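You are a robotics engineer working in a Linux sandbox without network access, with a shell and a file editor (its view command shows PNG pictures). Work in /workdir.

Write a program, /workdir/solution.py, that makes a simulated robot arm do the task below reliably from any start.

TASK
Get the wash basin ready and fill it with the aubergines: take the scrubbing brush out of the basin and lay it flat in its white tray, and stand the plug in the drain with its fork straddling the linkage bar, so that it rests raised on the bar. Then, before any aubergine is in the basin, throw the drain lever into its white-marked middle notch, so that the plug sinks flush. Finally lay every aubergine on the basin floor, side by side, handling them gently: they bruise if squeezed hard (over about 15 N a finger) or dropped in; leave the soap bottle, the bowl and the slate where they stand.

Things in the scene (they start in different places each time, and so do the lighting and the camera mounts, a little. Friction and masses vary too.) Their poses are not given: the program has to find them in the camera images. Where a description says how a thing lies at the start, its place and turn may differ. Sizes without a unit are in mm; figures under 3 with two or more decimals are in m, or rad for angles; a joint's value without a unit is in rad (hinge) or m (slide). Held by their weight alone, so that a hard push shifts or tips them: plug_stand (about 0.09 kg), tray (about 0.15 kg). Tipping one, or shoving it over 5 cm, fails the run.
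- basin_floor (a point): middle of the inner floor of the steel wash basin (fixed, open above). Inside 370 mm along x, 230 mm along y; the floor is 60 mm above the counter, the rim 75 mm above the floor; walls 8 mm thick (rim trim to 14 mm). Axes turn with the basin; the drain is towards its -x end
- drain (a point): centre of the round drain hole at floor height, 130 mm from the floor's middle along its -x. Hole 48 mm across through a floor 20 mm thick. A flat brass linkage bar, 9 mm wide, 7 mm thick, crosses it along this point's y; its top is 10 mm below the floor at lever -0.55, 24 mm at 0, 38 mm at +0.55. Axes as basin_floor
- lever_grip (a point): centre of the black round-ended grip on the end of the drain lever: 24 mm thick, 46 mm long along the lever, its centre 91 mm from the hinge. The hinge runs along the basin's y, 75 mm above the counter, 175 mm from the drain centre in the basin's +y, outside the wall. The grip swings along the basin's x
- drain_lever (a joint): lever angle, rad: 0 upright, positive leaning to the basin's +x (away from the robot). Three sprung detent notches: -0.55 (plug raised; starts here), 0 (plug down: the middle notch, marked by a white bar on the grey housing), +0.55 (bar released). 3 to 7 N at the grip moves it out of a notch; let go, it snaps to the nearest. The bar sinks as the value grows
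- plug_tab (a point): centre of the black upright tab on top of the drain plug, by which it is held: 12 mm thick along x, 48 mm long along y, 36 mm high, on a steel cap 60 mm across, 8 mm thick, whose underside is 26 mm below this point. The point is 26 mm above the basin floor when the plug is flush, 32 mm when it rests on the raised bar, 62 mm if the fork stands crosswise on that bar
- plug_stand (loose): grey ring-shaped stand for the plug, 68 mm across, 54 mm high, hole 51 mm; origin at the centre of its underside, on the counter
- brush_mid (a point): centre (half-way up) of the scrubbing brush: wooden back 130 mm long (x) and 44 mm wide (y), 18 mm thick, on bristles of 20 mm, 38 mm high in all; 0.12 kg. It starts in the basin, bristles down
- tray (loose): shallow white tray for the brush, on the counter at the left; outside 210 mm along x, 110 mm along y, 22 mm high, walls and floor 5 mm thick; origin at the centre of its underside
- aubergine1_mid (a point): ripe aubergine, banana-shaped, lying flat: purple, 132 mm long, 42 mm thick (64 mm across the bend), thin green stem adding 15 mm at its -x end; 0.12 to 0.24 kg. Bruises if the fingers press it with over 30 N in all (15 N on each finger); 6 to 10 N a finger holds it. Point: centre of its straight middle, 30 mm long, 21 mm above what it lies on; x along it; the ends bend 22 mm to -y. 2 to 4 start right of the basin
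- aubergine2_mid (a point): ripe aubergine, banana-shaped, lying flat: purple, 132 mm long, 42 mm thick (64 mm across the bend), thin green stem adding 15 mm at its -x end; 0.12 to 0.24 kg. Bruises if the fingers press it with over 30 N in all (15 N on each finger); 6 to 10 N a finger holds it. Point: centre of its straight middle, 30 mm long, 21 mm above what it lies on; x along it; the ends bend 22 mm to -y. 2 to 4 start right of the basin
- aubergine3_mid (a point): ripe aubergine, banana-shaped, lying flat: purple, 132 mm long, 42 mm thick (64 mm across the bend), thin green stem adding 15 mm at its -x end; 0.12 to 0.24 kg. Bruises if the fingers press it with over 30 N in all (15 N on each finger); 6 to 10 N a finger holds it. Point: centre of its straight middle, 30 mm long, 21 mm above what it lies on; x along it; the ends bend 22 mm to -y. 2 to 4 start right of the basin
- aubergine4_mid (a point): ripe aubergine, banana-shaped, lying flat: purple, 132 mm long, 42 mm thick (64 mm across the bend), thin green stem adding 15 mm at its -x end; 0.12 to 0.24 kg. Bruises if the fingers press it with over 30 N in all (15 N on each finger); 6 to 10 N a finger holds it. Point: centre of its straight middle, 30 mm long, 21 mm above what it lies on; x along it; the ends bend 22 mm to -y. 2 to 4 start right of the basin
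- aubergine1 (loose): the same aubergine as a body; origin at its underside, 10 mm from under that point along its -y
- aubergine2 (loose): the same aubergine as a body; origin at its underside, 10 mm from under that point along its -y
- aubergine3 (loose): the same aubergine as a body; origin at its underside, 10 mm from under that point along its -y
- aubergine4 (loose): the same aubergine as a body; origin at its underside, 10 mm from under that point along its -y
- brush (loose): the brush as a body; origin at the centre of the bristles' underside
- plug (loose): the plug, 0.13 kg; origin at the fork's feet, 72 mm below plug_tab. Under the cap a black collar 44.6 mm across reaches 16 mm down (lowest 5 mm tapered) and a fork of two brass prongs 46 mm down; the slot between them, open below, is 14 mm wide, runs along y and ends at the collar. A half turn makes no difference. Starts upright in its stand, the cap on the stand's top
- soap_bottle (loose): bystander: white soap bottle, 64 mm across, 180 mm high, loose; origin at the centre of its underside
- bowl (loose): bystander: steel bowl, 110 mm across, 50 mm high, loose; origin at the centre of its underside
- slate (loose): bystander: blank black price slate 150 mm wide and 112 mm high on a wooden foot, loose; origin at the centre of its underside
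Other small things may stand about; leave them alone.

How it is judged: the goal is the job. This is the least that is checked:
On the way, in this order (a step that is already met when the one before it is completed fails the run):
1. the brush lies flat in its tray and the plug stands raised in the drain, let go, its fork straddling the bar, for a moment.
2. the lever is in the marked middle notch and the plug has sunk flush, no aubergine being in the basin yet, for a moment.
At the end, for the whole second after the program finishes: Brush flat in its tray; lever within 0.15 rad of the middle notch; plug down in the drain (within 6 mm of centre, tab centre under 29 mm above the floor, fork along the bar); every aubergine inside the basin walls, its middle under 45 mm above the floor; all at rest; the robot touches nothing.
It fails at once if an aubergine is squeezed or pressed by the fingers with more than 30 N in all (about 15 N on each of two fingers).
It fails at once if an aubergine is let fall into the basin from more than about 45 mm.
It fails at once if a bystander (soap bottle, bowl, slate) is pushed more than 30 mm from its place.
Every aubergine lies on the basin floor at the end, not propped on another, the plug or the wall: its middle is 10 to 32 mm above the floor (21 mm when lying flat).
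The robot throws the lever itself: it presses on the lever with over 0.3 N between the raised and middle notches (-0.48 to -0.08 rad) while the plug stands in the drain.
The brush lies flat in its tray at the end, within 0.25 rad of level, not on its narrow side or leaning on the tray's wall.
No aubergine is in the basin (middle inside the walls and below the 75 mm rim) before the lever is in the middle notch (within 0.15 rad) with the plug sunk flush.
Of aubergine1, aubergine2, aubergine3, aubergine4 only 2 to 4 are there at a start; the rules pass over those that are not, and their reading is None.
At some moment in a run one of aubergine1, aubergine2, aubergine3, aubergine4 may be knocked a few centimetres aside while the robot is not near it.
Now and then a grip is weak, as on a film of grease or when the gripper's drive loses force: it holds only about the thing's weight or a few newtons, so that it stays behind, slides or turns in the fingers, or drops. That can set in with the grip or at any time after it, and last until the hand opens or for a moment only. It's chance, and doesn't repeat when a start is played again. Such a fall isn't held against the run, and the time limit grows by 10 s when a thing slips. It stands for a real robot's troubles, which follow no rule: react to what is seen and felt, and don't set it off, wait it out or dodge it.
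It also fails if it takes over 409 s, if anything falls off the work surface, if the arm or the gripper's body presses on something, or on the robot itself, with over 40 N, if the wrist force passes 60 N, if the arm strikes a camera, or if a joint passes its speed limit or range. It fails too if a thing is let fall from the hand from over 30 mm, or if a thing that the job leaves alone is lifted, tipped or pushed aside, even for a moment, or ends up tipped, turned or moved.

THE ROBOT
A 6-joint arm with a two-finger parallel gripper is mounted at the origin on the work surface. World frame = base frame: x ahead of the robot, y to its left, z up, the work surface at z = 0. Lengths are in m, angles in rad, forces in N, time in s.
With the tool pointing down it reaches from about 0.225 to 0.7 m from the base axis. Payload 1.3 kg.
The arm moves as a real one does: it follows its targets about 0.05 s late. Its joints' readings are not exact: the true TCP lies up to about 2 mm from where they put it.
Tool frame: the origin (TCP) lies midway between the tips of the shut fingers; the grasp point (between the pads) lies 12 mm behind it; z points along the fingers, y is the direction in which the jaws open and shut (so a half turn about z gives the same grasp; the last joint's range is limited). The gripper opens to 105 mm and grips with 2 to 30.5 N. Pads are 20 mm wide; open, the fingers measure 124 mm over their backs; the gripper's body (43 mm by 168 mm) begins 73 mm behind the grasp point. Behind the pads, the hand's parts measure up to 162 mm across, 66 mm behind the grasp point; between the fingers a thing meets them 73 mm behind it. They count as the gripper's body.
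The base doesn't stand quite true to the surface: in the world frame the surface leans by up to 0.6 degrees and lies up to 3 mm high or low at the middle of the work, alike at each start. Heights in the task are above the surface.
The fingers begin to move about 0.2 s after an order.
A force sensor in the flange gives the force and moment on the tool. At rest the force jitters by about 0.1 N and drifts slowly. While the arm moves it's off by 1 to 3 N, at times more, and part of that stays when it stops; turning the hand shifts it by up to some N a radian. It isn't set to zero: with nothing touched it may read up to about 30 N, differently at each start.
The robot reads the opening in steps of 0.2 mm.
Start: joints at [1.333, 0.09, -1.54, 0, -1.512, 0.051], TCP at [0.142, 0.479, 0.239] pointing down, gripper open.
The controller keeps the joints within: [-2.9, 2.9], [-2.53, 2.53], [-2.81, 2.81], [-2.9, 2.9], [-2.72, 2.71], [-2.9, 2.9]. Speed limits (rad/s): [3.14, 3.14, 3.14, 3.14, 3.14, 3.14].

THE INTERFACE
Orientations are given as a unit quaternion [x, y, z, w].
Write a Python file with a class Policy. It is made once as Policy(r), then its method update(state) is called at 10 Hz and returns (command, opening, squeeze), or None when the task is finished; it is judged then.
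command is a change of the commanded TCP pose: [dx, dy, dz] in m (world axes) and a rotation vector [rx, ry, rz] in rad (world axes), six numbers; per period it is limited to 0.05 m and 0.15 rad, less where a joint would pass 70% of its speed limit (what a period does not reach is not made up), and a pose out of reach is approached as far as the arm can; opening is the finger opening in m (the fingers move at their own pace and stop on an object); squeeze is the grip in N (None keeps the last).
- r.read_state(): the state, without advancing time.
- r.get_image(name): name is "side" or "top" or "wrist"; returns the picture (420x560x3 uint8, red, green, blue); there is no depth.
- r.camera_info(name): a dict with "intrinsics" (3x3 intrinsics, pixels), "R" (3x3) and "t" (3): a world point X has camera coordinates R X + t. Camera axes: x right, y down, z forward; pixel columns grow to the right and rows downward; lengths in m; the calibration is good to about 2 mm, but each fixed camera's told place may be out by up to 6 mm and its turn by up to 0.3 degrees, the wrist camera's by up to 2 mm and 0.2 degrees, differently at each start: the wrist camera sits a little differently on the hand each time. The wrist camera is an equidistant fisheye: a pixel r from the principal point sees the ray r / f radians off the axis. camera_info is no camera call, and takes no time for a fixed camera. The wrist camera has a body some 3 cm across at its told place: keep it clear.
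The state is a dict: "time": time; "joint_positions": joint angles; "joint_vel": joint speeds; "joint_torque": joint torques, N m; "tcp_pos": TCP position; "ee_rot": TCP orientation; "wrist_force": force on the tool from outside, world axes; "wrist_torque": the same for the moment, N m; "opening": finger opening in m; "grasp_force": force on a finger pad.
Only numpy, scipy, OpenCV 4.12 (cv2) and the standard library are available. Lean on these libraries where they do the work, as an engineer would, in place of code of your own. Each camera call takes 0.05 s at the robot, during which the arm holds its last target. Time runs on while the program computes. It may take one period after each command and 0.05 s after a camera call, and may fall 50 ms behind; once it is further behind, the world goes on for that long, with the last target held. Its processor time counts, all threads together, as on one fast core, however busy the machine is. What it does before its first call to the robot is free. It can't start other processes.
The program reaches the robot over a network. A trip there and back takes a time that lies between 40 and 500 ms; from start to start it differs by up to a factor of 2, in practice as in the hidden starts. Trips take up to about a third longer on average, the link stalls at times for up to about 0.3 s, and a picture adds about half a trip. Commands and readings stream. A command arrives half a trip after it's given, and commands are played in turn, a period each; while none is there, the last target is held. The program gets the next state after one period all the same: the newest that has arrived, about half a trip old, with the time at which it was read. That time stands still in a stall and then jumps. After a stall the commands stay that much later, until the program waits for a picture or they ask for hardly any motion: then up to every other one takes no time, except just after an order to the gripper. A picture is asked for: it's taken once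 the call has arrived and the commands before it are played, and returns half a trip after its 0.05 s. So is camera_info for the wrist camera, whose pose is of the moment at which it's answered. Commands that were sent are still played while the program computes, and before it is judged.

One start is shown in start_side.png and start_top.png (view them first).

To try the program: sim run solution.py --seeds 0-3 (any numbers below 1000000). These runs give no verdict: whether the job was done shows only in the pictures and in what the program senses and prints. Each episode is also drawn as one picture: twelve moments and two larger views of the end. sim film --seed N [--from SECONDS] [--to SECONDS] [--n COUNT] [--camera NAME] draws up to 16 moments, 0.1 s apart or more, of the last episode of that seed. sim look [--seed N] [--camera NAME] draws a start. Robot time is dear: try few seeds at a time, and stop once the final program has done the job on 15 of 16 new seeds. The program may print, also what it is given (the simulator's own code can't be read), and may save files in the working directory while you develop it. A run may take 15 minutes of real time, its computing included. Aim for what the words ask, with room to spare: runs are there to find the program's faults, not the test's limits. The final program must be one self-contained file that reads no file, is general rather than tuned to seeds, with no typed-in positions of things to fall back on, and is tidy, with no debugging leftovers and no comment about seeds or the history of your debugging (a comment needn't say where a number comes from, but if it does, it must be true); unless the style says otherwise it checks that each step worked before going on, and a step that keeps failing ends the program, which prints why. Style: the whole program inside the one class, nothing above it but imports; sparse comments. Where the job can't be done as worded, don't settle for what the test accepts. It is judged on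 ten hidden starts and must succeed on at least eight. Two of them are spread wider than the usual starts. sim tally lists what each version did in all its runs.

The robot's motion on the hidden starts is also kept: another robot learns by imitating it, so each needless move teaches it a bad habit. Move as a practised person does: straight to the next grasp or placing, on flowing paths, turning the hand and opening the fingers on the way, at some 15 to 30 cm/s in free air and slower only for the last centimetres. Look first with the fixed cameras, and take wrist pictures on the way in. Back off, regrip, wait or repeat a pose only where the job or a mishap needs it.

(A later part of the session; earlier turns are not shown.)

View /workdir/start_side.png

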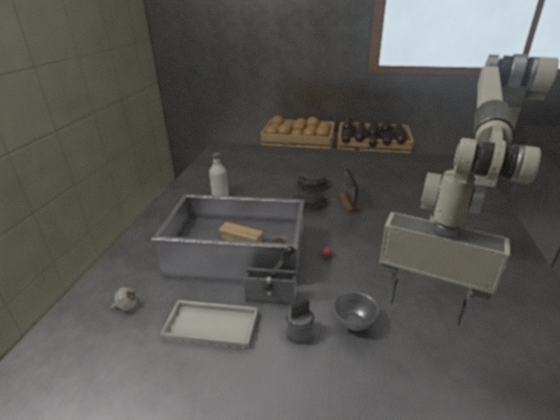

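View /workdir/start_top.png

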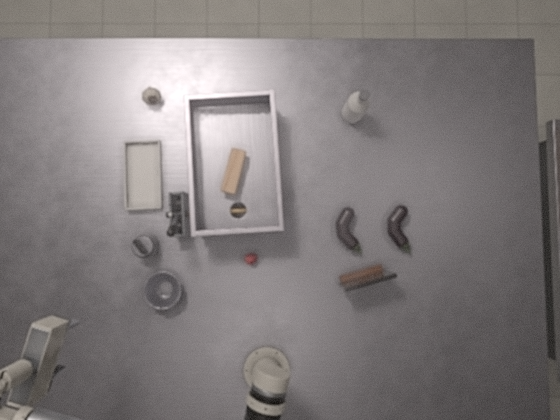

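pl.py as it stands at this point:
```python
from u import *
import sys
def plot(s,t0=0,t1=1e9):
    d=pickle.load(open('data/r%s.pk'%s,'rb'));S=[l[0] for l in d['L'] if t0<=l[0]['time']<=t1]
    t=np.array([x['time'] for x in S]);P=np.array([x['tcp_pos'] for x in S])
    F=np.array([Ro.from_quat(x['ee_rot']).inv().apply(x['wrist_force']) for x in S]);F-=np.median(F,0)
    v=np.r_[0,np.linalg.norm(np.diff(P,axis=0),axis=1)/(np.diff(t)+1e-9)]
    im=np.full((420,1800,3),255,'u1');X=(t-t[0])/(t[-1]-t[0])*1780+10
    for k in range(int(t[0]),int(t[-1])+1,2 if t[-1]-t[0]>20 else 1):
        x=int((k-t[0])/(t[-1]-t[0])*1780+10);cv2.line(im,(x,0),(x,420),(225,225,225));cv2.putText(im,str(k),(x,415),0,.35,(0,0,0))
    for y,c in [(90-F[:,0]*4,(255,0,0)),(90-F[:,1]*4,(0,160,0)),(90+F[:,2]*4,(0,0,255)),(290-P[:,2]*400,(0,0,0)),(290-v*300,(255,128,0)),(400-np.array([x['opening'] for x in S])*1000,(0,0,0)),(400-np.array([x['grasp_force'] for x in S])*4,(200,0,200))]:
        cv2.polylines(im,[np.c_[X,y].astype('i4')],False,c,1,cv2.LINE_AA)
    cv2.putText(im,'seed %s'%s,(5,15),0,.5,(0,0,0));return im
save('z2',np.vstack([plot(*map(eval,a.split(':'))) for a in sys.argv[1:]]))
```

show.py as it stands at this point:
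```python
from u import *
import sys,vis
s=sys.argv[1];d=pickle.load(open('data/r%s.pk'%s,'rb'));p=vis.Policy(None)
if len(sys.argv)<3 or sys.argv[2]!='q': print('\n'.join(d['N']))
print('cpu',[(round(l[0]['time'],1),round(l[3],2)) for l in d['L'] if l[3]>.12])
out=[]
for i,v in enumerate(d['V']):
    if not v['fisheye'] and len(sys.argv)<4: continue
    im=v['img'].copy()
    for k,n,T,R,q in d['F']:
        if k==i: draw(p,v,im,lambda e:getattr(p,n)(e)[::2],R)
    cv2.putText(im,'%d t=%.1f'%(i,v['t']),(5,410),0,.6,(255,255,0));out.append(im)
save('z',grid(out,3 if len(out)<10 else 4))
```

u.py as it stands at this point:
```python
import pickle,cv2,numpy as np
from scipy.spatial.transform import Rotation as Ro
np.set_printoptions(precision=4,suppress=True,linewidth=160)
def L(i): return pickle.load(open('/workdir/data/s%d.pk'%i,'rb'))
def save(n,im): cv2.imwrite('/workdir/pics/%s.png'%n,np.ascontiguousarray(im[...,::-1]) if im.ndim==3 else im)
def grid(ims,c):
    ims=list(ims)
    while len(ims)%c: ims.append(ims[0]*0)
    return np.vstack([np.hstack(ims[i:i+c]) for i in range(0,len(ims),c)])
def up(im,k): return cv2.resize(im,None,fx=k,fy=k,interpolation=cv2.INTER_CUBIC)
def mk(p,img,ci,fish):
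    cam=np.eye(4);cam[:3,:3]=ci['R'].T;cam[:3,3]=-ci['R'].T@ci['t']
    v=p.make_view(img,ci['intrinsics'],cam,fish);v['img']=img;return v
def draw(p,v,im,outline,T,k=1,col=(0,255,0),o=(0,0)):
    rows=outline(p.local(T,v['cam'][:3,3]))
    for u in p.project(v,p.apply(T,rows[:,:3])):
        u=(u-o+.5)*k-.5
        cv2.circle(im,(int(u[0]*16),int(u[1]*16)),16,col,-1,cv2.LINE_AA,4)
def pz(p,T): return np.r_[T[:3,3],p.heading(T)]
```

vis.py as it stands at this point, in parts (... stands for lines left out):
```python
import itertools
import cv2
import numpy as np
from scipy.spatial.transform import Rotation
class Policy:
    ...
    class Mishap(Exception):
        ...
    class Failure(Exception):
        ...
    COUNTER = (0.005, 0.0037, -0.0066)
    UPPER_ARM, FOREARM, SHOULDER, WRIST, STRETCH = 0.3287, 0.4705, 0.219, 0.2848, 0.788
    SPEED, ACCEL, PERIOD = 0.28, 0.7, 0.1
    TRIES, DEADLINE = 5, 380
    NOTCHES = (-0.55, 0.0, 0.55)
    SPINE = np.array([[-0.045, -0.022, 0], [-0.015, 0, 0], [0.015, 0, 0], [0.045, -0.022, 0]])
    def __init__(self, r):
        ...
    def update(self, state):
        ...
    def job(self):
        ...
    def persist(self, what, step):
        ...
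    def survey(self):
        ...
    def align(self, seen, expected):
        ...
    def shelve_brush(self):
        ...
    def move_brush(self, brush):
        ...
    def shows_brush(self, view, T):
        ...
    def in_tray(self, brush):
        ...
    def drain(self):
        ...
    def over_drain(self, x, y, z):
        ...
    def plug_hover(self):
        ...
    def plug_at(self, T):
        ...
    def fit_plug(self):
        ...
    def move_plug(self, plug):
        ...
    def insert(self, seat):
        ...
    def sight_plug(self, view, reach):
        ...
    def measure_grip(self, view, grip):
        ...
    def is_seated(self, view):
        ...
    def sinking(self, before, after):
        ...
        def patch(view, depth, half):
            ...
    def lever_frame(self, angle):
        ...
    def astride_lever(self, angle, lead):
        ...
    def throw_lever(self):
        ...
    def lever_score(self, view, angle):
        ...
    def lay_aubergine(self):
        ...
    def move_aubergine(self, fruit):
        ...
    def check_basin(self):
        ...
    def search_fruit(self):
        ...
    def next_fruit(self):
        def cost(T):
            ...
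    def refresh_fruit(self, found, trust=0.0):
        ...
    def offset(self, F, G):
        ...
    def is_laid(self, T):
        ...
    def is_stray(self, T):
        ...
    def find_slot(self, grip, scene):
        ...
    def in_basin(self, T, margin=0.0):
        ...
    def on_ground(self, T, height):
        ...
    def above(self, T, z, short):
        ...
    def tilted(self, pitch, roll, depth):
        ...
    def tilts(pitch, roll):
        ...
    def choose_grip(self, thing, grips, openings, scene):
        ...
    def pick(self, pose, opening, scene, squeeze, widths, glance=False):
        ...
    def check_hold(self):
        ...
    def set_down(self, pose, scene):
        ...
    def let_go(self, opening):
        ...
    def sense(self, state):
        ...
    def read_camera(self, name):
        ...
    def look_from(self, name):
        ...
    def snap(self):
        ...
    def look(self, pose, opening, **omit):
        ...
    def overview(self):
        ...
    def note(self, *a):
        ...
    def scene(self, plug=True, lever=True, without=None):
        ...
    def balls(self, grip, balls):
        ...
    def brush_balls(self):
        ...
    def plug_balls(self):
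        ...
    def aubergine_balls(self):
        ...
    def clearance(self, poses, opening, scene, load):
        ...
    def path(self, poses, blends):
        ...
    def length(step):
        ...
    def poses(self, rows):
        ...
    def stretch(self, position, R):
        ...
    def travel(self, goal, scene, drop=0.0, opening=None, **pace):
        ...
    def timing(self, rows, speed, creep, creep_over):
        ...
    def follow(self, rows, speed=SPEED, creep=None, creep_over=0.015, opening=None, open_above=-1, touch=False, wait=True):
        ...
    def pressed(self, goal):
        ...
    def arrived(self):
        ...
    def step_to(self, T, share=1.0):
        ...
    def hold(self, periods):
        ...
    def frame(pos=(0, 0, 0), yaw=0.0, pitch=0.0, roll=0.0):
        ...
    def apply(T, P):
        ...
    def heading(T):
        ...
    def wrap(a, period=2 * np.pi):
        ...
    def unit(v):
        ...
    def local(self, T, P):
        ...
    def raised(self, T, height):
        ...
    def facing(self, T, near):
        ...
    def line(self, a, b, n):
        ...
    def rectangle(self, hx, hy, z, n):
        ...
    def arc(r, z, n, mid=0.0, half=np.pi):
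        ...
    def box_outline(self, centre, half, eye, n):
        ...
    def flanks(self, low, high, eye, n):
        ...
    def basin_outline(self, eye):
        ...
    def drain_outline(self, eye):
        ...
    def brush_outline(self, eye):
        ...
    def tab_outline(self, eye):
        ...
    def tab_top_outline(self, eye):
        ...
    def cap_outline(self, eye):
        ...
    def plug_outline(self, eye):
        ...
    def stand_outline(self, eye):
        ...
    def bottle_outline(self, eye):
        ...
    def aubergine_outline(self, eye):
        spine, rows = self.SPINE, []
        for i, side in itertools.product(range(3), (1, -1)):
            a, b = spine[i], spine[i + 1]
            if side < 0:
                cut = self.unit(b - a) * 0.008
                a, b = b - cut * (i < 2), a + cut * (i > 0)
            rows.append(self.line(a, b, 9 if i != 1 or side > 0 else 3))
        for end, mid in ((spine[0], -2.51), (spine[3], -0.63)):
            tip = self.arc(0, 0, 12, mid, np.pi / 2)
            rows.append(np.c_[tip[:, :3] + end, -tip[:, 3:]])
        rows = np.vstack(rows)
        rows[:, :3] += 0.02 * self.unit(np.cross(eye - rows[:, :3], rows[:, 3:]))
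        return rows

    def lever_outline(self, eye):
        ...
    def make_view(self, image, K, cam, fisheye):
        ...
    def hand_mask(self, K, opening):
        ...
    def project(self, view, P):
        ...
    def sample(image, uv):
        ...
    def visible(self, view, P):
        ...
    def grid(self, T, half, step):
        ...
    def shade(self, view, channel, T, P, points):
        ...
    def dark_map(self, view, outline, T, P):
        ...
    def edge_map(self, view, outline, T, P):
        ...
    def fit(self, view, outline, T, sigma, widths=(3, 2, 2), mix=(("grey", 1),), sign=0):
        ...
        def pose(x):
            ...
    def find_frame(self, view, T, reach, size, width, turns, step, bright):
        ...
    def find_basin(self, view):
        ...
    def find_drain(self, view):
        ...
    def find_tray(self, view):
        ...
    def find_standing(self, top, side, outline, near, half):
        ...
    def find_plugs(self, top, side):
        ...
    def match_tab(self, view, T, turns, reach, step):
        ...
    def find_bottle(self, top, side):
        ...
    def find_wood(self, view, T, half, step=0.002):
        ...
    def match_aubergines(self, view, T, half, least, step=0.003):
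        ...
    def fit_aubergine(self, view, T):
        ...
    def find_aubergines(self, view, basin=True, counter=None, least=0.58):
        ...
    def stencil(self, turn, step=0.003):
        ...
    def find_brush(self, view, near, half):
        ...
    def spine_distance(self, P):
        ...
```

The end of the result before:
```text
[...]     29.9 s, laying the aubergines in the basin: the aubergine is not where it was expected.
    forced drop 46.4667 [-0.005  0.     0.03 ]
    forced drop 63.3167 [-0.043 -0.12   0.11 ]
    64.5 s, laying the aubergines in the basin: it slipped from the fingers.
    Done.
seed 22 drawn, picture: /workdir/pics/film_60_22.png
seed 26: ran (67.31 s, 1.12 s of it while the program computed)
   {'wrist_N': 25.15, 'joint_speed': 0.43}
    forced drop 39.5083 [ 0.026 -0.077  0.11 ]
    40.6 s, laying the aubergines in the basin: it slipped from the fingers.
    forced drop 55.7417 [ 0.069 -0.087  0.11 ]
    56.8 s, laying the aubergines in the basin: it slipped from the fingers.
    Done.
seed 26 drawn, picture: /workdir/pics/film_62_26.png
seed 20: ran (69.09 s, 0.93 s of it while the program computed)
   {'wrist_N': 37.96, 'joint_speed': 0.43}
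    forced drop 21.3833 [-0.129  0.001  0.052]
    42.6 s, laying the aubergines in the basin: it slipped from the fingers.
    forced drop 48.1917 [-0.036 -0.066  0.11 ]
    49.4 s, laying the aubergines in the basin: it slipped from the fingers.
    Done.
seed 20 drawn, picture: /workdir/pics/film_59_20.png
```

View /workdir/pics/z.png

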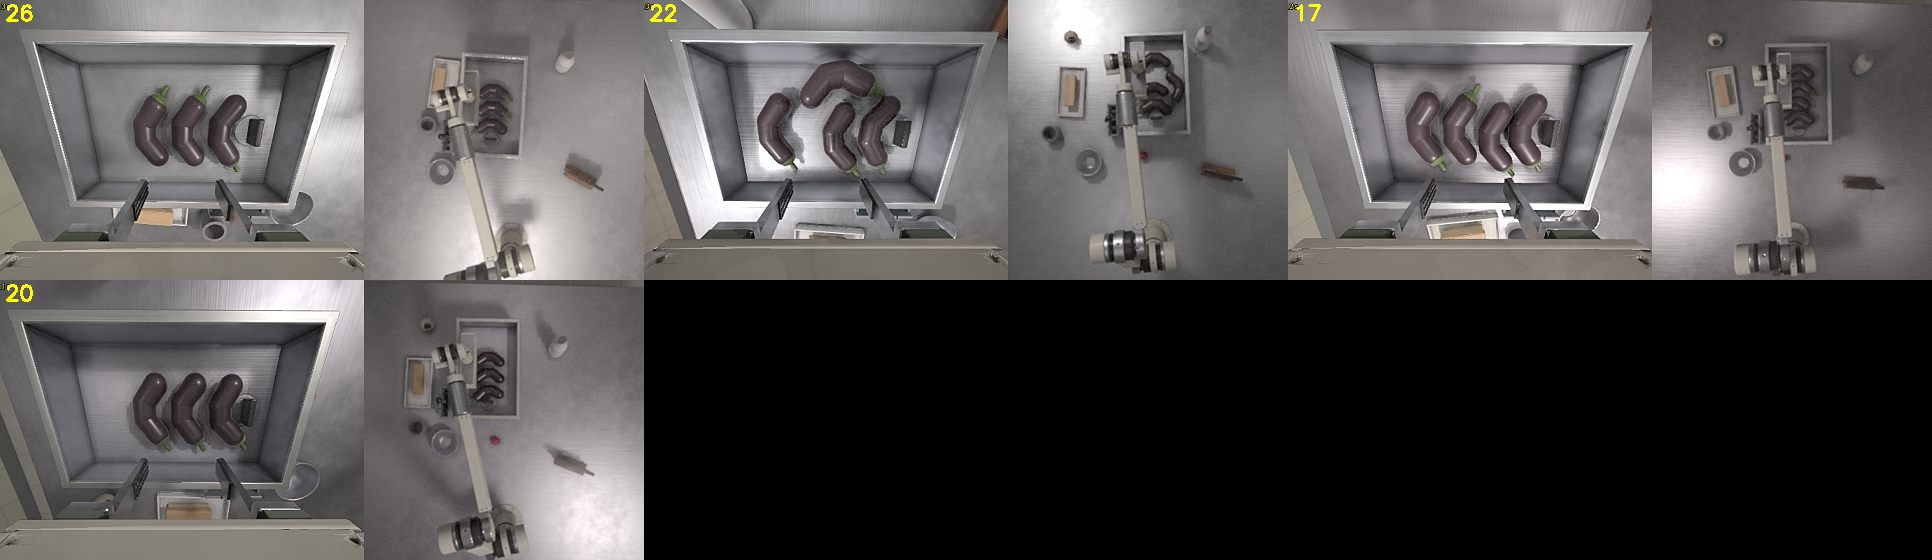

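```bash
cd /workdir; python3 pl.py 26:36:66 20:38:68;  python3 show.py 20 | awk '$1>42' | grep -v -e 'aub.* 0.[0-4][0-9]*$'; python3 show.py 26 | awk '$1>39' | grep -v -e 'aub.* 0.[0-4][0-9]*$'; python3 show.py 22 | awk '$1>26&&$1<35||$1==0'; python3 - <<'E'
from u import *
import vis
p=vis.Policy(None);o=[]
for s,t0,t1 in((22,26,33),(20,48,70),(26,39,60)):
    d=pickle.load(open('data/r%d.pk'%s,'rb'))
    for i,v in enumerate(d['V']):
        if v['fisheye'] and t0<v['t']<t1:
            im=v['img'].copy()
            for k,n,T,R,q in d['F']:
                if k==i and q>.4: draw(p,v,im,lambda e:getattr(p,n)(e)[::2],R)
            cv2.putText(im,'%d t=%.1f'%(s,v['t']),(5,410),0,.6,(255,255,0));o.append(im)
save('z',grid(o,3))
E
```

View /workdir/pics/z.png

View /workdir/pics/z2.png

```text
42.6 travel 0.1028 0.18 [0.1178 0.1389]
43.8 aub [ 0.4219 -0.2761  0.021 ] [ 0.      0.     -1.3012] 0.7361 0.9361
43.8 aub [ 0.5587 -0.3826  0.021 ] [ 0.     0.    -0.169] 0.3571 0.5571
43.8 aub [ 0.5612 -0.3678  0.021 ] [ 0.      0.     -2.2068] 0.3137 0.5137
43.8 grip 0.0 0.0 0.11 0.11
43.8 travel 0.095 0.1794 [0.1813 0.11  ]
46.2 picked 0.0419 9.0378 [-0.0001  0.0002 -0.0002]
46.2 aub [0.5523 0.0812 0.081 ] [ 0.      0.     -1.5077] 0.7639 0.9639
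46.2 travel 0.002 0.17 [0.0769 0.0138]
49.4 travel 0.002 0.18 [0.0061 0.0811]
50.7 aub [0.6527 0.0961 0.081 ] [ 0.      0.     -2.7674] 0.9545 1.1545
50.7 aub [0.5398 0.0856 0.081 ] [ 0.      0.     -1.4119] 0.7778 0.9778
50.7 grip 0.0 0.0 0.0233 0.0233
50.7 travel 0.0163 0.1781 [0.0861 0.0233]
53.8 picked 0.0419 8.2054 [0.0007 0.0002 0.0022]
53.8 travel 0.002 0.1364 [0.006  0.0149]
56.1 laid [0.0005 0.0003 0.0023] 0.0 [-0.011  -0.      0.0225]
56.5 travel 0.002 0.155 [0.006  0.0687]
59.9 aub [ 0.5602 -0.3809  0.021 ] [ 0.      0.     -0.1188] 0.9014 1.1014
59.9 grip 0.0 0.0 0.1344 0.1344
59.9 travel 0.1194 0.1121 [0.164  0.1344]
61.5 picked 0.0421 7.6445 [-0.0003  0.     -0.0008]
61.5 aub [0.6093 0.0815 0.081 ] [ 0.      0.     -1.5161] 0.875 1.075
61.5 aub [0.5396 0.0834 0.081 ] [ 0.      0.     -1.3805] 0.8889 1.0889
61.5 travel 0.0021 0.17 [0.1344 0.0138]
65.5 laid [-0.0002  0.0006 -0.0004] 0.0 [0.058  0.     0.0225]
65.9 travel 0.002 0.19 [0.006  0.0799]
67.6 aub [0.61   0.0803 0.081 ] [ 0.     0.    -1.573] 0.625 0.825
67.6 aub [0.6784 0.0807 0.081 ] [ 0.      0.     -1.5684] 0.8056 1.0056
67.6 aub [0.5398 0.0852 0.081 ] [ 0.      0.     -1.4118] 0.8056 1.0056
cpu [(0.0, 0.55), (12.1, 0.15), (43.3, 0.13), (50.3, 0.14)]
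40.6 travel 0.002 0.18 [0.0065 0.0807]
41.9 aub [0.5946 0.0639 0.081 ] [0.    0.    1.087] 0.9583 1.1583
41.9 aub [0.4833 0.0902 0.081 ] [ 0.      0.     -1.6251] 0.9855 1.1855
41.9 grip 0.0 0.0 0.0458 0.0458
41.9 travel 0.0308 0.1777 [0.0802 0.0458]
43.8 picked 0.0429 7.8129 [ 0.0005 -0.      0.0011]
43.8 travel 0.002 0.1395 [0.006  0.0127]
47.9 laid [-0.     -0.0002  0.0003] 0.0 [0.001  0.     0.0225]
48.3 travel 0.002 0.155 [0.006  0.0686]
51.8 aub [ 0.5946 -0.3772  0.021 ] [ 0.      0.     -0.0706] 0.9306 1.1306
51.8 grip 0.0 0.0 0.1135 0.1135
51.8 travel 0.0985 0.1117 [0.1448 0.1135]
53.3 picked 0.0438 7.7999 [-0.0004  0.     -0.001 ]
53.3 aub [0.4838 0.0916 0.081 ] [ 0.      0.     -1.5992] 0.875 1.075
53.3 aub [0.5513 0.0862 0.081 ] [ 0.      0.     -1.6377] 0.8472 1.0472
53.3 travel 0.0032 0.17 [0.1135 0.0138]
56.8 travel 0.002 0.18 [0.0065 0.0811]
58.2 aub [0.6472 0.1025 0.081 ] [0.     0.     0.2783] 0.9306 1.1306
58.2 aub [0.5516 0.0894 0.081 ] [ 0.      0.     -1.5985] 0.8986 1.0986
58.2 aub [0.4829 0.0913 0.081 ] [ 0.      0.     -1.6222] 0.9861 1.1861
58.2 grip 0.0 0.0 0.0192 0.0192
58.2 travel 0.0132 0.178 [0.081  0.0192]
61.1 picked 0.0427 7.8207 [0.0008 0.0002 0.0019]
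61.1 travel 0.002 0.138 [0.0013 0.0125]
63.8 laid [0.0004 0.0002 0.0016] 0.0 [0.07   0.     0.0225]
64.2 travel 0.002 0.19 [0.006  0.0799]
65.8 aub [0.6215 0.0849 0.081 ] [ 0.      0.     -1.6039] 0.8889 1.0889
65.8 aub [0.4828 0.09   0.081 ] [ 0.      0.     -1.6258] 0.9444 1.1444
65.8 aub [0.5515 0.0883 0.081 ] [ 0.      0.     -1.5984] 0.9028 1.1028
cpu [(0.0, 0.52), (11.2, 0.14), (57.7, 0.15)]
0.0 aub [ 0.609  -0.2598  0.021 ] [0.     0.     0.0474] 0.8056 1.0056
0.0 aub [ 0.4207 -0.4248  0.021 ] [0.     0.     0.3022] 0.75 0.95
0.0 aub [ 0.4133 -0.2625  0.021 ] [ 0.      0.     -0.2308] 0.7361 0.9361
0.0 aub [ 0.5827 -0.3603  0.021 ] [ 0.      0.     -0.2321] 0.7222 0.9222
0.0 travel 0.0151 0.2359 [0.2683 0.0875]
28.4 aub [ 0.4073 -0.2593  0.021 ] [ 0.      0.     -0.0576] 0.5294 0.5473
28.4 aub [ 0.4268 -0.4206  0.021 ] [0.    0.    0.207] 0.6389 0.8389
28.4 aub [ 0.4198 -0.2603  0.021 ] [ 0.      0.     -0.2627] 0.3611 0.5611
28.4 aub [ 0.3899 -0.2591  0.021 ] [0.     0.     0.2495] 0.3281 0.4117
28.4 aub [ 0.4385 -0.2735  0.021 ] [ 0.      0.     -0.7902] 0.25 0.2537
28.4 aub [ 0.3739 -0.2646  0.021 ] [0.    0.    0.527] 0.3175 0.3774
28.4 aub [ 0.3782 -0.2666  0.021 ] [ 0.      0.     -2.8646] 0.125 0.325
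28.4 aub [ 0.3985 -0.2603  0.021 ] [ 0.      0.     -2.5605] 0.1642 0.1668
28.4 aub [ 0.349  -0.2737  0.021 ] [0.     0.     3.0282] 0.3651 0.5651
28.4 aub [ 0.3882 -0.2787  0.021 ] [0.     0.     3.0904] 0.0725 0.0838
28.4 aub [ 0.4081 -0.2694  0.021 ] [ 0.     0.    -0.468] 0.1571 0.1708
28.4 aub [ 0.4145 -0.2803  0.021 ] [ 0.      0.     -2.7905] 0.2 0.2103
28.4 aub [ 0.4147 -0.2777  0.021 ] [0.     0.     2.6471] 0.0972 0.1007
28.4 aub [ 0.3718 -0.2665  0.021 ] [0.     0.     2.8289] 0.1667 0.1694
28.4 aub [ 0.4186 -0.2591  0.021 ] [ 0.      0.     -2.5042] 0.1111 0.1185
28.4 aub [ 0.4    -0.2786  0.021 ] [0.     0.     2.5864] 0.1667 0.1725
28.4 aub [ 0.4101 -0.255   0.021 ] [ 0.      0.     -0.5567] 0.0833 0.0885
28.4 aub [ 0.4017 -0.2768  0.021 ] [0.     0.     0.3237] 0.1343 0.1426
28.4 travel 0.0256 0.26 [0.06   0.1354]
29.9 aub [ 0.6119 -0.2591  0.021 ] [0.     0.     0.0556] 0.7639 0.9639
29.9 aub [ 0.4233 -0.4224  0.021 ] [0.     0.     0.2865] 0.7361 0.9361
29.9 aub [ 0.4154 -0.2613  0.021 ] [ 0.      0.     -0.2405] 0.75 0.95
29.9 aub [ 0.5853 -0.3591  0.021 ] [ 0.      0.     -0.2443] 0.8194 1.0194
29.9 travel 0.0336 0.26 [0.1354 0.0691]
33.2 aub [ 0.429  -0.4232  0.021 ] [0.     0.     0.2117] 0.75 0.95
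33.2 aub [ 0.4129 -0.2602  0.021 ] [ 0.      0.     -0.1384] 0.6806 0.8806
33.2 grip 0.0 0.0 0.0678 0.0678
33.2 travel 0.0528 0.1098 [0.0868 0.0678]
34.9 picked 0.0421 7.8202 [ 0.0002 -0.0008 -0.0005]
34.9 travel 0.002 0.17 [0.0377 0.0168]
```

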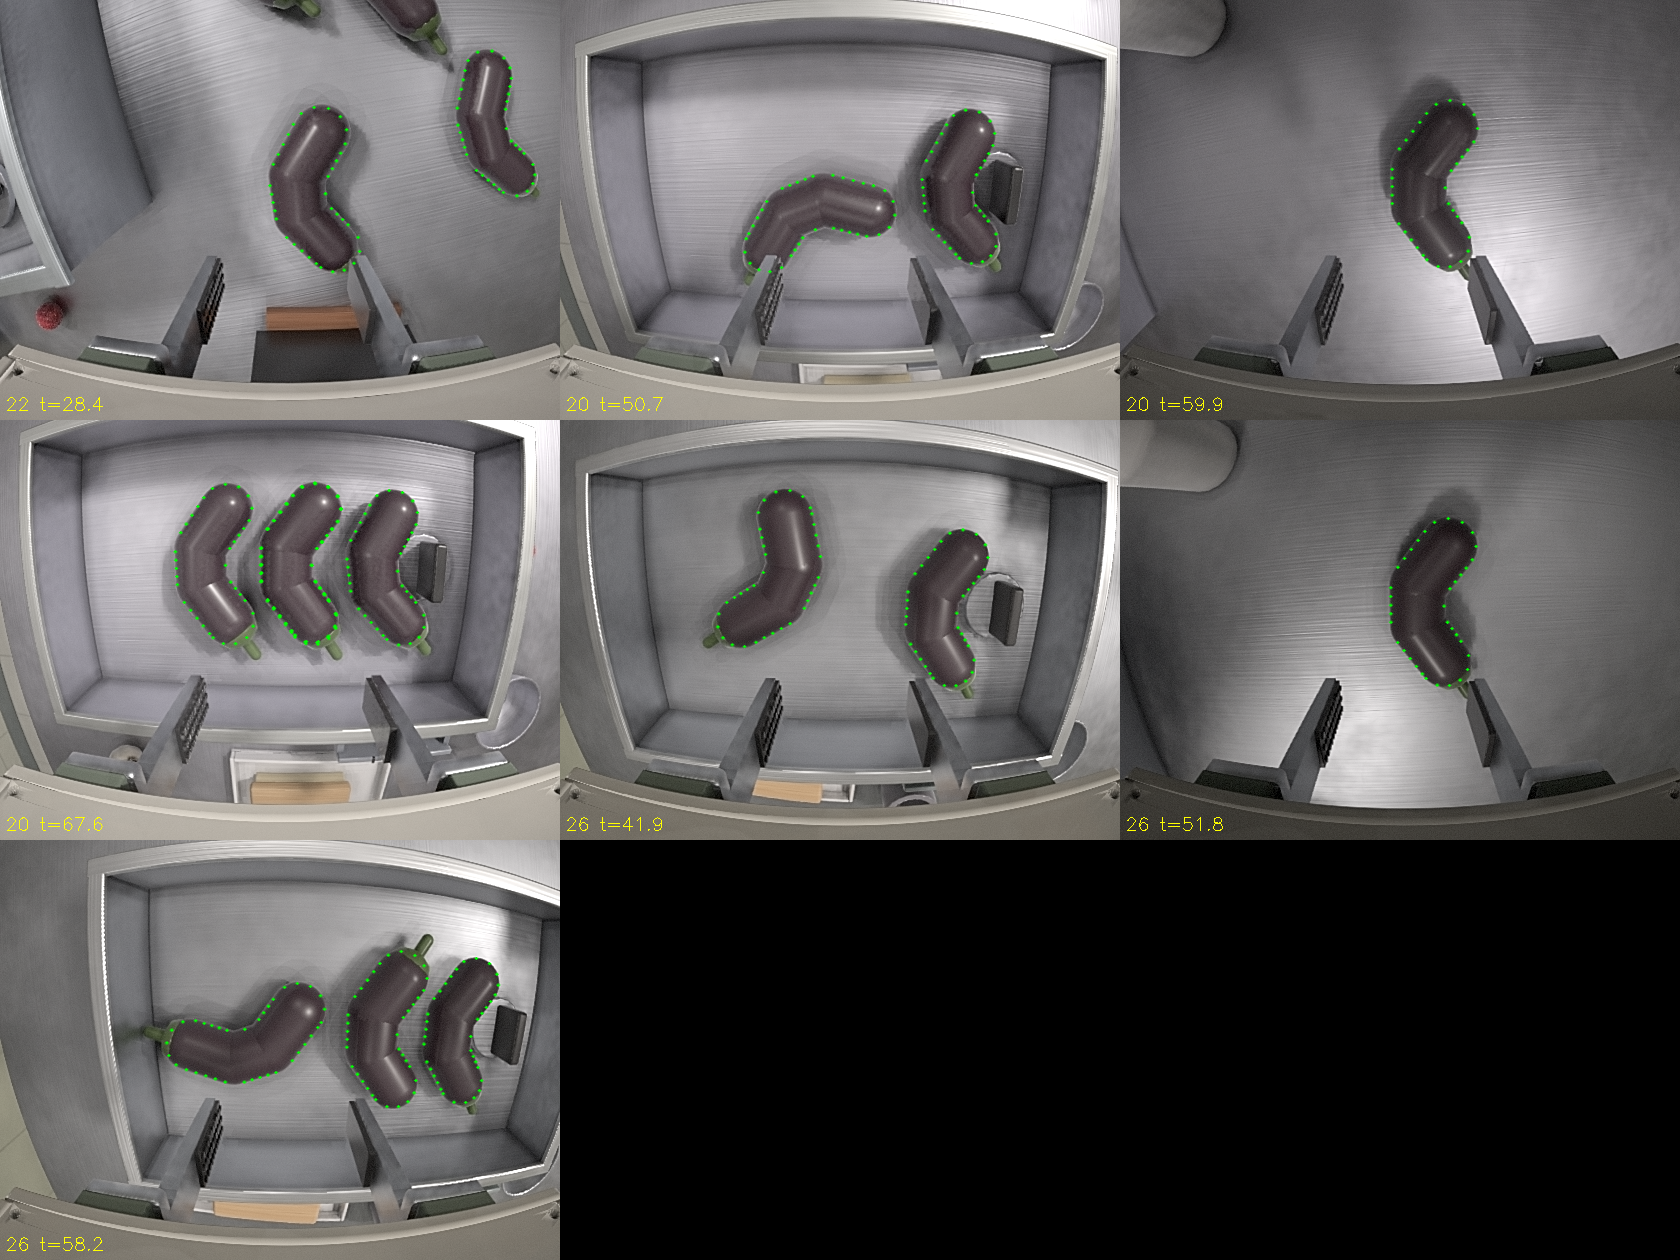

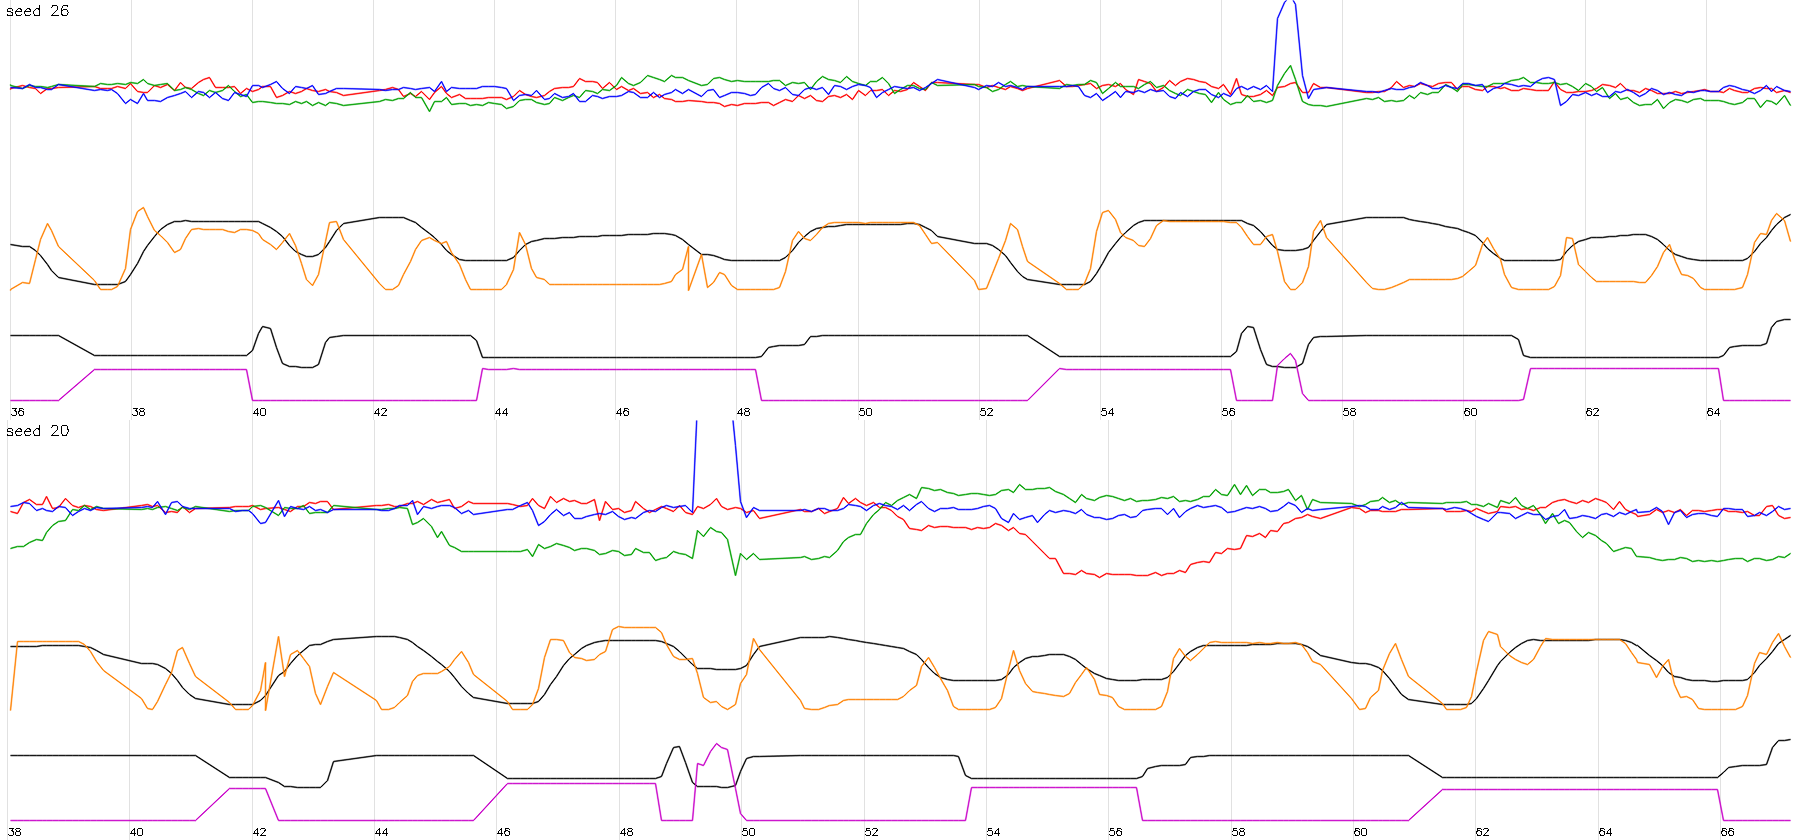

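```bash
cd /workdir; cat > t7.py <<'E'
from u import *
import vis,sys,time,glob
p=vis.Policy(None);p.note=lambda *a:0;cases=[];rng=np.random.default_rng(0)
for fn in sorted(glob.glob('data/r*.pk')):
    d=pickle.load(open(fn,'rb'));p.mount=d['mount'];got=[]
    for k,n,T,R,q in d['F']:
        v=d['V'][k]
        if n[:3]=='aub' and v['fisheye'] and q>.5 and abs(R[2,2]-1)<1e-3 and np.linalg.norm(R[:2,3]-v['hand'][:2,3])<.13 and not any(k==a and np.linalg.norm(b-R[:3,3])<.03 for a,b in got):
            got.append((k,R[:3,3]));w=p.make_view(v['img'],v['K'],v['cam'],True);w['hand']=p.hand_mask(v['K'],v['opening'])
            cases.append((w,R,R@p.frame((rng.uniform(-.008,.008),rng.uniform(-.003,.003),0),rng.uniform(-.2,.2))))
print(len(cases));base=p.aubergine_outline
for name,mix,wd,sc in [('cur',(3,-.3),(8,4,2),0),('it',(3,-.3),(10,8,5,3,2),0),('g6',(3,-.6),(10,8,5,3,2),0),('p6',(6,-.3),(10,8,5,3,2),0),('p2',(2,-.4),(10,8,5,3,2),0),('it12',(3,-.3),(14,10,7,4,3,2),0)]:
    Q=[];E=[];t=time.time()
    for w,R,T in cases:
        F,q=p.fit(w,base,T,(.005,.005,0,0,0,.2),wd,(('purple',mix[0]),('grey',mix[1])),-1);Q.append(q);E.append(p.offset(F,R))
    print(name,np.percentile(Q,[0,2,10,50]),np.percentile(E,[50,90,98,100])*1000,(time.time()-t)/len(cases))
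import re
src=open('vis.py').read()
for r in('0.0192','0.0196','0.0204'):
    g={};exec(src.replace('+= 0.02 * self.unit','+= %s * self.unit'%r),g);o=g['Policy'](None).aubergine_outline
    print(r,np.percentile([p.fit(w,o,T,(.005,.005,0,0,0,.2),(10,8,5,3,2),(('purple',3),('grey',-.3)),-1)[1] for w,R,T in cases],[0,2,10,50]))
E
OMP_NUM_THREADS=1 python3 t7.py
```

```text
167
cur [0.1111 0.1939 0.3917 0.8889] [ 0.1195  3.5344  7.0815 13.2448] 0.003258668020099937
it [0.5231 0.6017 0.6745 0.9143] [0.0861 0.2626 1.6748 2.6117] 0.005079503544790302
g6 [0.2083 0.5878 0.7222 0.9167] [ 0.1259  0.3408  1.9492 15.2083] 0.005160704344332575
p6 [0.3333 0.5133 0.6111 0.8889] [0.1372 0.5139 2.9448 4.7302] 0.005184571900053652
p2 [0.1667 0.6294 0.7222 0.9167] [ 0.122   0.3242  1.7307 14.4369] 0.005173643192131362
it12 [0.5139 0.6017 0.6806 0.9107] [0.0886 0.2618 1.7764 2.8295] 0.006120566122546168
0.0192 [0.3056 0.5653 0.6389 0.7917]
0.0196 [0.6522 0.6699 0.7379 0.8889]
0.0204 [0.2222 0.3934 0.5278 0.791 ]
```

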